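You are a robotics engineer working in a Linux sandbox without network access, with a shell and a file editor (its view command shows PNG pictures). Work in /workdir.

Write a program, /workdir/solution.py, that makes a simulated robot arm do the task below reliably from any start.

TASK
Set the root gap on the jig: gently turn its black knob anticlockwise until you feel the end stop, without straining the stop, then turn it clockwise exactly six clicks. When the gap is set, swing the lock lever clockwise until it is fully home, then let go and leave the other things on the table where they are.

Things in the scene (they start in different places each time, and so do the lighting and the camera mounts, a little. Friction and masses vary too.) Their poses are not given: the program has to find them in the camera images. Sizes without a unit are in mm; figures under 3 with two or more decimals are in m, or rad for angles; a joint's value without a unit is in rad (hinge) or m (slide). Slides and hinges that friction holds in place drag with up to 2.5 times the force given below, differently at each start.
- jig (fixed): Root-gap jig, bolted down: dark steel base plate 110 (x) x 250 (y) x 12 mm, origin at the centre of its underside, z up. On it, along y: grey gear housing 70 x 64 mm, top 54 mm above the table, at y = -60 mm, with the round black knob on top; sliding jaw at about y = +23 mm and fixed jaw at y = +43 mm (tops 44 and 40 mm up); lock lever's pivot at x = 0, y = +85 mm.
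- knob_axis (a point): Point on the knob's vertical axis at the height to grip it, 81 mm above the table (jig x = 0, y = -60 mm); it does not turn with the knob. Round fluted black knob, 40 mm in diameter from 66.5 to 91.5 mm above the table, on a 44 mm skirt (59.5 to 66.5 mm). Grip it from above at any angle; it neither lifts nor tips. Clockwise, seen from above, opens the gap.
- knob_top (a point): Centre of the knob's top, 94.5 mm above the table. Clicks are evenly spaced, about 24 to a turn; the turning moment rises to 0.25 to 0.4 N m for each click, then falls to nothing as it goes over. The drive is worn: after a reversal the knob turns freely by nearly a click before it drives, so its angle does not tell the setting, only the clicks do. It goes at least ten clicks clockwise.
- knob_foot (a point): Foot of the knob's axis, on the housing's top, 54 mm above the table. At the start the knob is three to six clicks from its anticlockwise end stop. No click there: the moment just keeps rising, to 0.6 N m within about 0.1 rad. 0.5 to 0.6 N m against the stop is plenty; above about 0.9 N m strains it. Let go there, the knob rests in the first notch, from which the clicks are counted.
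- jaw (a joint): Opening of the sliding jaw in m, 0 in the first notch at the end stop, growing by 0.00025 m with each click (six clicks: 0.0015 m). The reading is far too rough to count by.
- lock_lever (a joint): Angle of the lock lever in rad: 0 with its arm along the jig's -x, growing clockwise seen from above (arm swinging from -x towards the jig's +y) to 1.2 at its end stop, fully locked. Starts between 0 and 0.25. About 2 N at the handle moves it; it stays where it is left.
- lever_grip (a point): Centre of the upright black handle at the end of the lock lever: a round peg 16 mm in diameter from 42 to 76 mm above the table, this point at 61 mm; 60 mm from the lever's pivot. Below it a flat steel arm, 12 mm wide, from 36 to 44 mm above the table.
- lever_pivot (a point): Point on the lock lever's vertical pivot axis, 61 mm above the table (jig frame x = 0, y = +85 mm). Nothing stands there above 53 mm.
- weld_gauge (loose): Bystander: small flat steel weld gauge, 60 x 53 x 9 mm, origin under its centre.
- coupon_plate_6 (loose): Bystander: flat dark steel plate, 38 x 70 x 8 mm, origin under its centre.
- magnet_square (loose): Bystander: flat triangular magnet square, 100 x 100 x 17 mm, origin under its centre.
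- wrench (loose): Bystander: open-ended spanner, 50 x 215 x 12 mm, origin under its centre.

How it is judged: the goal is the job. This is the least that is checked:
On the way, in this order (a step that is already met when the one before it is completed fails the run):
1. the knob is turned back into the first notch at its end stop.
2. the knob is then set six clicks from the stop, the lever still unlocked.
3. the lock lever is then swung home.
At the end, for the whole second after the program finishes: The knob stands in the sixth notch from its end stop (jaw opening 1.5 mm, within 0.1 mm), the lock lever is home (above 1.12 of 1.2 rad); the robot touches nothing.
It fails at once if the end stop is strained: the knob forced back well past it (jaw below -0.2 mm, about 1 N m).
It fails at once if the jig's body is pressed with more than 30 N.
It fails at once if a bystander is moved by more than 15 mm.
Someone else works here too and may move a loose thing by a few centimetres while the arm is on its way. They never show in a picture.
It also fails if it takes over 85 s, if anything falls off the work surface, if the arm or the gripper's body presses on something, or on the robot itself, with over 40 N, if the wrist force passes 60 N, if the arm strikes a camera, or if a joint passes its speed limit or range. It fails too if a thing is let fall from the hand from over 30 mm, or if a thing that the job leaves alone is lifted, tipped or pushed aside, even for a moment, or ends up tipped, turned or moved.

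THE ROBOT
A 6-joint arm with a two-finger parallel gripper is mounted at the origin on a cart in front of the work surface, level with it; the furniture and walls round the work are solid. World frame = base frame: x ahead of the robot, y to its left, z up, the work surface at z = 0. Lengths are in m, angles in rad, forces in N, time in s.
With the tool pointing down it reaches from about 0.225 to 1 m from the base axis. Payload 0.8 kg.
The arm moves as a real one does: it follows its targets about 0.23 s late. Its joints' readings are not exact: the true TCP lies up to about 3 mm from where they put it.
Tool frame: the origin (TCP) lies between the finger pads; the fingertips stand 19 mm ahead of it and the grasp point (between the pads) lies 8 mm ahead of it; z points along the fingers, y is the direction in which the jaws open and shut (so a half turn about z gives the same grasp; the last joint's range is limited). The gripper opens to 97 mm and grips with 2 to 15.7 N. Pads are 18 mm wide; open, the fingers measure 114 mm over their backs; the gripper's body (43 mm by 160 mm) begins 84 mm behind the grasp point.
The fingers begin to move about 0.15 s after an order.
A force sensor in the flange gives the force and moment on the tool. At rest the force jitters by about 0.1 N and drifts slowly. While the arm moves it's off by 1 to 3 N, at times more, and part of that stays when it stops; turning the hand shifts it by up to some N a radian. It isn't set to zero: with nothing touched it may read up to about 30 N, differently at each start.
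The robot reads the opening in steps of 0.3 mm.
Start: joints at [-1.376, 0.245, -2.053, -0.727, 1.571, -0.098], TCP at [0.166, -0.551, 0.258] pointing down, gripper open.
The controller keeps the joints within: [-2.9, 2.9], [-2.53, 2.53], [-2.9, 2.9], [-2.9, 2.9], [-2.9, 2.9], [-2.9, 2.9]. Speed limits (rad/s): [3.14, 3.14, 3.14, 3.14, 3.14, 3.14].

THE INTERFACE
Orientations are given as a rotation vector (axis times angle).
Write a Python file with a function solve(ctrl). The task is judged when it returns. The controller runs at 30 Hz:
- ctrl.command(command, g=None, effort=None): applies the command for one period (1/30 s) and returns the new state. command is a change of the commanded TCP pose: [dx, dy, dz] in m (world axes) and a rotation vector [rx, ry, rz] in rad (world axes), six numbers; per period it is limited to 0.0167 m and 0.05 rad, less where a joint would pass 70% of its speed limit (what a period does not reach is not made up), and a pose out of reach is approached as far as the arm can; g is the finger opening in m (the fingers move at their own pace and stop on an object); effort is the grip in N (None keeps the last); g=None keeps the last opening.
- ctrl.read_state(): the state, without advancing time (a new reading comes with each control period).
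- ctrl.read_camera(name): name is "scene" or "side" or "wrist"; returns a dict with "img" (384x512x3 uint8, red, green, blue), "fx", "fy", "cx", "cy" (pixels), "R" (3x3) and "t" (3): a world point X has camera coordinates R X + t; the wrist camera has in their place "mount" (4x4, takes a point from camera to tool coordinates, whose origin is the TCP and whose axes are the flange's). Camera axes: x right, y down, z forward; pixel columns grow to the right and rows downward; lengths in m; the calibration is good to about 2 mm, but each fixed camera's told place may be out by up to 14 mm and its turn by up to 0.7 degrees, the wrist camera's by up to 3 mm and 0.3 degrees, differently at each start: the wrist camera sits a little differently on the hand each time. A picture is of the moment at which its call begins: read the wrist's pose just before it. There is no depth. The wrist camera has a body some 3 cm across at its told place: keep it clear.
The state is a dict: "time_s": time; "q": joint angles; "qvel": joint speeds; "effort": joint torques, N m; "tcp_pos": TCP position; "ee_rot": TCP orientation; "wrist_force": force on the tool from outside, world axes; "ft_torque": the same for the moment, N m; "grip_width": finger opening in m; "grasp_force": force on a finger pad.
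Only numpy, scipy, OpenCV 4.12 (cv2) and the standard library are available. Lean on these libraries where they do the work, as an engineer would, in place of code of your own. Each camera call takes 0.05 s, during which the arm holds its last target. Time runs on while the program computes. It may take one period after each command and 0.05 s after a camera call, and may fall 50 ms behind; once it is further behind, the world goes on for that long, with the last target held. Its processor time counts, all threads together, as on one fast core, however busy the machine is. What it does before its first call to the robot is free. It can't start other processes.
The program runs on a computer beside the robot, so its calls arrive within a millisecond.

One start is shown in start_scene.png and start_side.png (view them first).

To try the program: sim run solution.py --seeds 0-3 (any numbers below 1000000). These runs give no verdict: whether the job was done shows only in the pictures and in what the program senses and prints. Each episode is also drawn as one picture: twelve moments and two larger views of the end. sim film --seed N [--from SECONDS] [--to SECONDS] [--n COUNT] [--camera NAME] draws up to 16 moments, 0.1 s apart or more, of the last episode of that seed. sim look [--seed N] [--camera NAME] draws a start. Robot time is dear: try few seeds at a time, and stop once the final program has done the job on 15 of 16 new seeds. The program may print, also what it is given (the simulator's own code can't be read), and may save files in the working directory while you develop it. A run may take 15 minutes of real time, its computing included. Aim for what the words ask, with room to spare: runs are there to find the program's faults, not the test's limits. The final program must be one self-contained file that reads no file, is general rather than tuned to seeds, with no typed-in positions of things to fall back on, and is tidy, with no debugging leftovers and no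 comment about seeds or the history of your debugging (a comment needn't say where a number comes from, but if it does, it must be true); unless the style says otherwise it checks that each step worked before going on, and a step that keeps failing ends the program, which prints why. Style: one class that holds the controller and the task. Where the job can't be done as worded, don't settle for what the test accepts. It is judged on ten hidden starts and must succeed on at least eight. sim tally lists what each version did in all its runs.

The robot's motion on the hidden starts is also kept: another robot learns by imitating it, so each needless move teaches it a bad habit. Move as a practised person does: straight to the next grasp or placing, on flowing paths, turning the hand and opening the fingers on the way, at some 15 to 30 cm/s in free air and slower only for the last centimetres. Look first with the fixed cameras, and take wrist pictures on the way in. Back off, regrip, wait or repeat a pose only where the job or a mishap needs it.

View /workdir/start_scene.png

View /workdir/start_side.png

```bash
cd /workdir; ls -la; sim --help; sim run --help; sim look --help; sim film --help; nproc; python3 -V
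```

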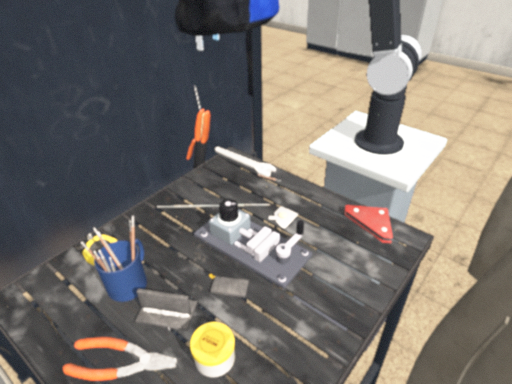

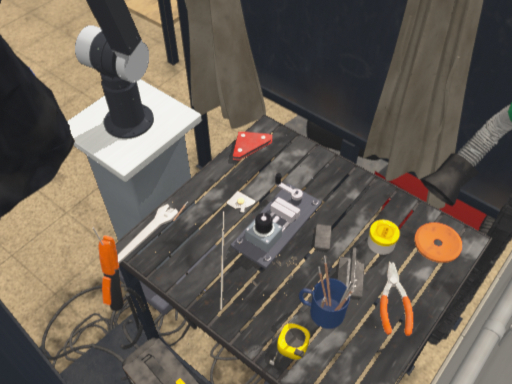

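```text
total 600
drwxr-xr-x  3 agent agent   4096 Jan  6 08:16 .
drwxr-xr-x 23 root  root    4096 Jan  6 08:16 ..
drwxr-xr-x  2 agent agent   4096 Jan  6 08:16 pics
-rw-r--r--  1 agent agent 323574 Jan  1  1970 start_scene.png
-rw-r--r--  1 agent agent 275623 Jan  1  1970 start_side.png
usage: sim [-h] {run,look,film,tally} ...

positional arguments:
  {run,look,film,tally}

options:
  -h, --help            show this help message and exit
usage: sim run [-h] [--seeds SEEDS] [--film] program

positional arguments:
  program

options:
  -h, --help     show this help message and exit
  --seeds SEEDS
  --film
usage: sim look [-h] [--seed SEED] [--camera CAMERA]

options:
  -h, --help       show this help message and exit
  --seed SEED
  --camera CAMERA
usage: sim film [-h] [--seed SEED] [--from START] [--to STOP] [--n N]
                [--camera CAMERA]

options:
  -h, --help       show this help message and exit
  --seed SEED
  --from START
  --to STOP
  --n N
  --camera CAMERA
4
Python 3.13.15
```

```bash
cd /workdir; mkdir -p d; cat > probe.py <<'E'
import numpy as np, cv2, pickle, time, os, glob
def solve(ctrl):
    s=ctrl.read_state(); print(s)
    out={'s':s}
    for n in ['scene','side','wrist']:
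        c=ctrl.read_camera(n); out[n]=c
        print(n,{k:np.round(v,3) for k,v in c.items() if k!='img'})
    k=len(glob.glob('/workdir/d/start*.pkl'))
    pickle.dump(out,open(f'/workdir/d/start{k}.pkl','wb'))
E
sim run probe.py --seeds 0-3; ls pics d; sim look --seed 1; sim tally
```

```text
seed 0: ran (1.45 s)
  peaks (forces smoothed over 0.04 s; joint_speed as a share of its limit): {'wrist_N': 0.02, 'joint_speed': 0.0}
  printed:
    {'time_s': 0.0, 'q': array([-1.37640103,  0.24579349, -2.05319911, -0.7261567 ,  1.57080371,
           -0.09840247]), 'qvel': array([ 0.00045898, -0.00038985, -0.0013102 , -0.00078897, -0.00140631,
           -0.00030998]), 'effort': array([ 5.83622537e-03, -1.35808394e+01,  1.00398436e+01, -1.50024307e+00,
           -3.89189587e-03,  3.57429585e-03]), 'tcp_pos': array([ 0.16586187, -0.55005745,  0.25674284]), 'ee_rot': array([-2.52062849e+00,  1.87280057e+00,  2.36264776e-03]), 'wrist_force': array([  5.8574981 ,  10.60763554, -17.72629459]), 'ft_torque': array([ 0.35902348, -0.0320096 ,  0.09997202]), 'grasp_force': 0.0, 'grip_width': 0.096444}
    scene {'fx': np.float64(381.42), 'fy': np.float64(381.42), 'cx': np.float64(257.611), 'cy': np.float64(191.736), 'R': array([[-0.626,  0.78 , -0.009],
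           [ 0.481,  0.377, -0.791],
           [-0.614, -0.5  , -0.611]]), 't': array([ 0.365, -0.143,  1.179])}
    side {'fx': np.float64(536.439), 'fy': np.float64(536.439), 'cx': np.float64(251.567), 'cy': np.float64(201.136), 'R': array([[ 0.764,  0.645, -0.015],
           [ 0.49 , -0.596, -0.636],
           [-0.419,  0.478, -0.772]]), 't': array([-0.342, -0.231,  1.615])}
    wrist {'fx': np.float64(284.282), 'fy': np.float64(284.282), 'cx': np.float64(246.854), 'cy': np.float64(190.05), 'mount': array([[ 0.   , -0.953, -0.303,  0.083],
           [ 1.   ,  0.   , -0.   , -0.016],
           [ 0.   , -0.303,  0.953, -0.134],
           [ 0.   ,  0.   ,  0.   ,  1.   ]])}
seed 1: ran (1.45 s)
  peaks (forces smoothed over 0.04 s; joint_speed as a share of its limit): {'wrist_N': 0.02, 'joint_speed': 0.0}
  printed:
    {'time_s': 0.0, 'q': array([-1.37639977,  0.24579464, -2.05320087, -0.72615795,  1.57080407,
           -0.09839914]), 'qvel': array([-0.00045416,  0.00025385, -0.00111545, -0.00029436,  0.00113468,
            0.00084219]), 'effort': array([ 7.77759799e-03, -1.35925789e+01,  1.00442745e+01, -1.49891356e+00,
            6.00090695e-03,  8.33012782e-03]), 'tcp_pos': array([ 0.16586252, -0.55005668,  0.25674157]), 'ee_rot': array([-2.52062545e+00,  1.87280236e+00,  2.36420135e-03]), 'wrist_force': array([  1.39994239, -10.57634886,  -4.58347804]), 'ft_torque': array([ 0.02656872, -0.00405541,  0.02493671]), 'grasp_force': 0.0, 'grip_width': 0.096444}
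    scene {'fx': np.float64(381.42), 'fy': np.float64(381.42), 'cx': np.float64(257.611), 'cy': np.float64(191.736), 'R': array([[-0.654,  0.757,  0.002],
           [ 0.482,  0.419, -0.769],
           [-0.583, -0.502, -0.639]]), 't': array([ 0.392, -0.195,  1.184])}
    side {'fx': np.float64(536.439), 'fy': np.float64(536.439), 'cx': np.float64(251.567), 'cy': np.float64(201.136), 'R': array([[ 0.747,  0.665, -0.011],
           [ 0.518, -0.592, -0.617],
           [-0.417,  0.455, -0.787]]), 't': array([-0.33 , -0.27 ,  1.637])}
    wrist {'fx': np.float64(284.282), 'fy': np.float64(284.282), 'cx': np.float64(246.854), 'cy': np.float64(190.05), 'mount': array([[ 0.   , -0.953, -0.303,  0.083],
           [ 1.   ,  0.   , -0.   , -0.016],
           [ 0.   , -0.303,  0.953, -0.134],
           [ 0.   ,  0.   ,  0.   ,  1.   ]])}
seed 2: ran (1.45 s)
  peaks (forces smoothed over 0.04 s; joint_speed as a share of its limit): {'wrist_N': 0.02, 'joint_speed': 0.0}
  printed:
    {'time_s': 0.0, 'q': array([-1.37639808,  0.24579468, -2.05320006, -0.72615681,  1.5708027 ,
           -0.09839813]), 'qvel': array([-0.00061883, -0.00057058,  0.00085186,  0.00023703,  0.00049485,
           -0.00128093]), 'effort': array([ 5.86838623e-03, -1.36004703e+01,  1.00394937e+01, -1.50042154e+00,
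           -3.07956405e-03, -6.45545132e-03]), 'tcp_pos': array([ 0.16586323, -0.55005661,  0.25674175]), 'ee_rot': array([-2.52062671e+00,  1.87280195e+00,  2.36607992e-03]), 'wrist_force': array([ -0.44376548,  -3.64893729, -15.3356513 ]), 'ft_torque': array([ 0.07502545, -0.23297192,  0.05392816]), 'grasp_force': 0.0, 'grip_width': 0.096444}
    scene {'fx': np.float64(381.42), 'fy': np.float64(381.42), 'cx': np.float64(257.611), 'cy': np.float64(191.736), 'R': array([[-0.657,  0.754,  0.013],
           [ 0.472,  0.425, -0.772],
           [-0.587, -0.502, -0.635]]), 't': array([ 0.384, -0.162,  1.167])}
    side {'fx': np.float64(536.439), 'fy': np.float64(536.439), 'cx': np.float64(251.567), 'cy': np.float64(201.136), 'R': array([[ 0.773,  0.634, -0.002],
           [ 0.489, -0.598, -0.635],
           [-0.404,  0.49 , -0.772]]), 't': array([-0.395, -0.228,  1.632])}
    wrist {'fx': np.float64(284.282), 'fy': np.float64(284.282), 'cx': np.float64(246.854), 'cy': np.float64(190.05), 'mount': array([[ 0.   , -0.953, -0.303,  0.083],
           [ 1.   ,  0.   , -0.   , -0.016],
           [ 0.   , -0.303,  0.953, -0.134],
           [ 0.   ,  0.   ,  0.   ,  1.   ]])}
seed 3: ran (1.45 s)
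  peaks (forces smoothed over 0.04 s; joint_speed as a share of its limit): {'wrist_N': 0.02, 'joint_speed': 0.0}
  printed:
    {'time_s': 0.0, 'q': array([-1.3763993 ,  0.24579446, -2.05320132, -0.72615696,  1.57080576,
           -0.0983998 ]), 'qvel': array([-0.00083629,  0.00068084,  0.00015666,  0.00049989, -0.00056613,
           -0.00097084]), 'effort': array([-1.62452208e-03, -1.36137287e+01,  1.00374769e+01, -1.49037777e+00,
            1.14500434e-03, -1.29052689e-03]), 'tcp_pos': array([ 0.16586302, -0.55005615,  0.25674133]), 'ee_rot': array([-2.52062483e+00,  1.87279968e+00,  2.36387166e-03]), 'wrist_force': array([5.14786567, 0.29605713, 1.09944064]), 'ft_torque': array([-0.00888773, -0.06599238,  0.04522929]), 'grasp_force': 0.0, 'grip_width': 0.096444}
    scene {'fx': np.float64(381.42), 'fy': np.float64(381.42), 'cx': np.float64(257.611), 'cy': np.float64(191.736), 'R': array([[-0.645,  0.764,  0.012],
           [ 0.471,  0.41 , -0.781],
           [-0.602, -0.498, -0.625]]), 't': array([ 0.365, -0.158,  1.191])}
    side {'fx': np.float64(536.439), 'fy': np.float64(536.439), 'cx': np.float64(251.567), 'cy': np.float64(201.136), 'R': array([[ 0.767,  0.641,  0.012],
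           [ 0.51 , -0.599, -0.617],
           [-0.389,  0.48 , -0.786]]), 't': array([-0.381, -0.259,  1.612])}
    wrist {'fx': np.float64(284.282), 'fy': np.float64(284.282), 'cx': np.float64(246.854), 'cy': np.float64(190.05), 'mount': array([[ 0.   , -0.953, -0.303,  0.083],
           [ 1.   ,  0.   , -0.   , -0.016],
           [ 0.   , -0.303,  0.953, -0.134],
           [ 0.   ,  0.   ,  0.   ,  1.   ]])}
4 run
d:
start0.pkl
start1.pkl
start2.pkl
start3.pkl

pics:
picture: /workdir/pics/look_1.png
version 1, probe.py: 4 runs, on seeds 0-3; peak wrist force 0 N, highest fall 0 mm, largest shift of a thing to be left alone 0 mm
The program as it stands hasn't run.
```

```bash
cd /workdir; cat > v.py <<'E'
import pickle,cv2,numpy as np
rows=[]
for k in range(4):
    d=pickle.load(open(f'd/start{k}.pkl','rb'))
    r=[]
    for n in ['scene','side']:
        c=d[n]; X=np.array([0.5,0,0.03]); p=c['R']@X+c['t']; u=int(c['fx']*p[0]/p[2]+c['cx']); v=int(c['fy']*p[1]/p[2]+c['cy'])
        print(n,-c['R'].T@c['t'],u,v)
        r.append(cv2.resize(c['img'][v-70:v+70,u-100:u+100],None,fx=3,fy=3,interpolation=cv2.INTER_CUBIC))
    r.append(cv2.resize(d['wrist']['img'],(560,420)))
    rows.append(np.hstack(r))
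cv2.imwrite('d/v.png',np.vstack(rows)[...,::-1])
E
python3 v.py
```

View /workdir/d/v.png

View /workdir/pics/look_1.png

```text
scene [1.02637546 0.37822712 0.61630483] 276 215
side [ 1.05034166 -0.68458479  1.1126624 ] 252 192
scene [1.02144794 0.35859838 0.61080127] 280 224
side [ 1.0509063  -0.68973597  1.09390276] 267 199
scene [1.01421941 0.36474425 0.6114617 ] 282 214
side [ 1.07600407 -0.68570024  1.11456875] 248 200
scene [1.04107996 0.37932    0.60580873] 286 201
side [ 1.06871179 -0.68557597  1.11806673] 268 190
```

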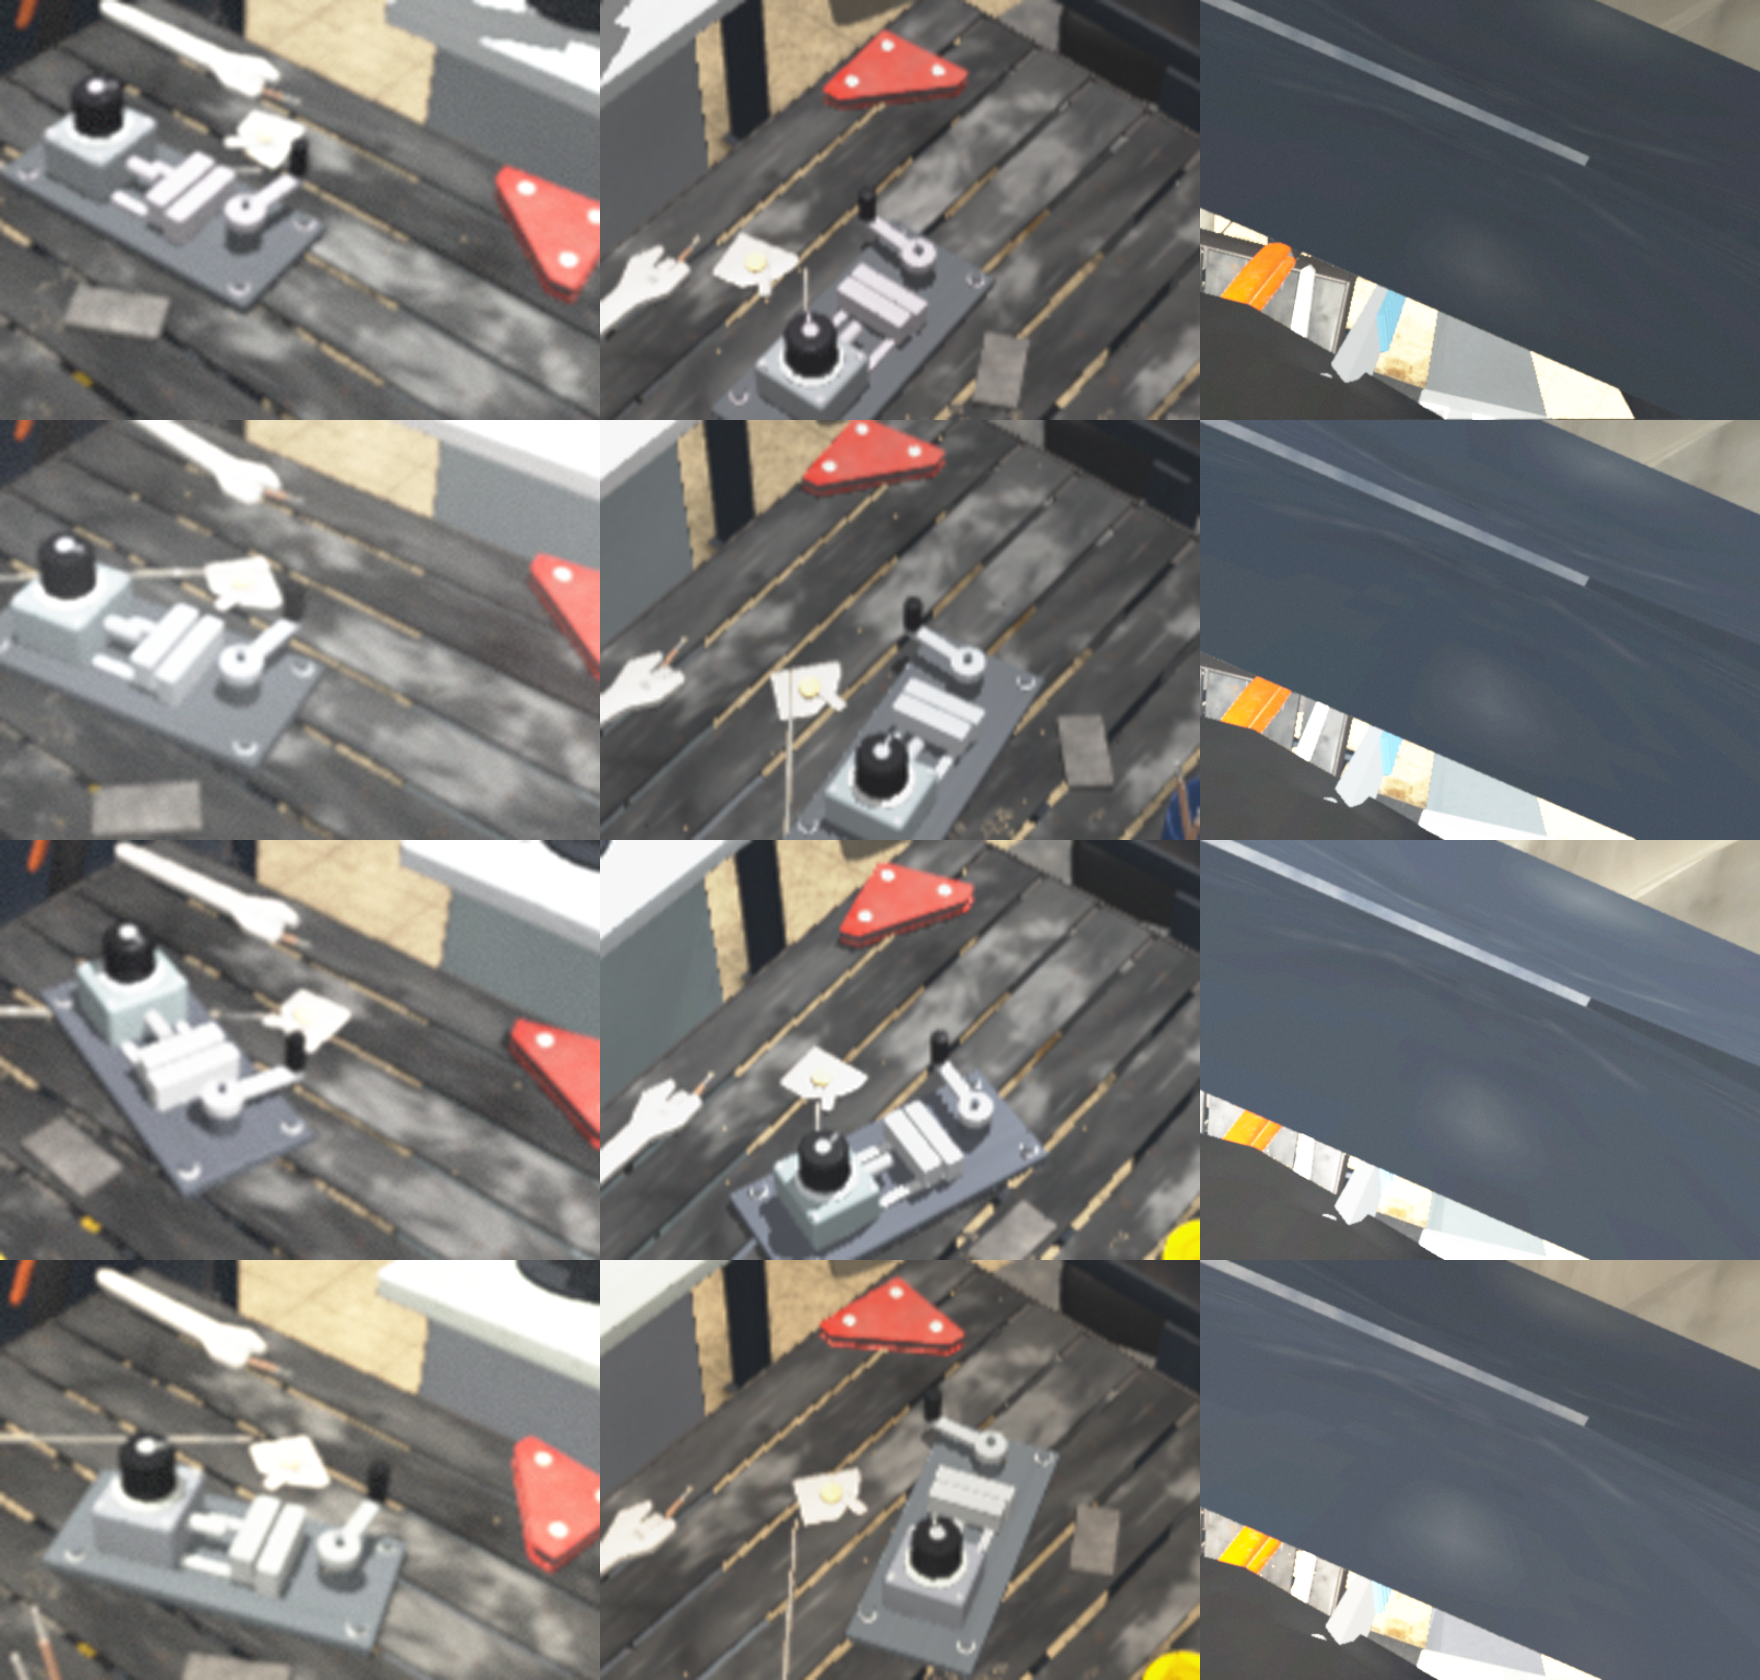

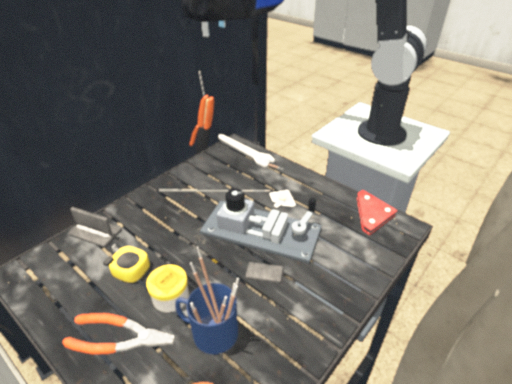

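```bash
cd /workdir; cat > v.py <<'E'
import pickle,cv2,numpy as np
from scipy.spatial.transform import Rotation as Ro
d=pickle.load(open(f'd/start0.pkl','rb'))
s=d['s'];T=np.eye(4);T[:3,:3]=Ro.from_rotvec(s['ee_rot']).as_matrix();T[:3,3]=s['tcp_pos']
C=np.linalg.inv(T@d['wrist']['mount']);d['wrist']['R']=C[:3,:3];d['wrist']['t']=C[:3,3]
print(T@d['wrist']['mount'])
r=[]
for n in ['scene','side','wrist']:
    c=d[n]; im=cv2.resize(c['img'],None,fx=2,fy=2,interpolation=cv2.INTER_CUBIC)
    im=(255*(im/255.)**0.7).astype(np.uint8)
    def P(X):
        p=c['R']@np.array(X)+c['t']; return (int(2*(c['fx']*p[0]/p[2]+c['cx'])),int(2*(c['fy']*p[1]/p[2]+c['cy'])))
    for x in np.arange(0,1.01,.1):
        for y in np.arange(-.7,.51,.1):
            cv2.circle(im,P([x,y,0]),2,(0,255,0),-1)
            if round(x*10)%2==0 and round(y*10)%2==0: cv2.putText(im,'%.1f,%.1f'%(x,y),P([x,y,0]),0,0.35,(0,255,0))
    cv2.circle(im,P(s['tcp_pos']),5,(255,0,0),-1)
    r.append(im)
r.append(r[0]*0)
cv2.imwrite('d/v.png',np.vstack([np.hstack(r[:2]),np.hstack(r[2:])])[...,::-1])
E
python3 v.py
```

View /workdir/d/v.png

```text
[[-9.57431900e-01 -2.75086324e-01 -8.74738357e-02  2.05139489e-01]
 [-2.88658872e-01  9.11927275e-01  2.91658534e-01 -6.25422229e-01]
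 [-4.61497330e-04  3.04493283e-01 -9.52514371e-01  3.90146088e-01]
 [ 0.00000000e+00  0.00000000e+00  0.00000000e+00  1.00000000e+00]]
```

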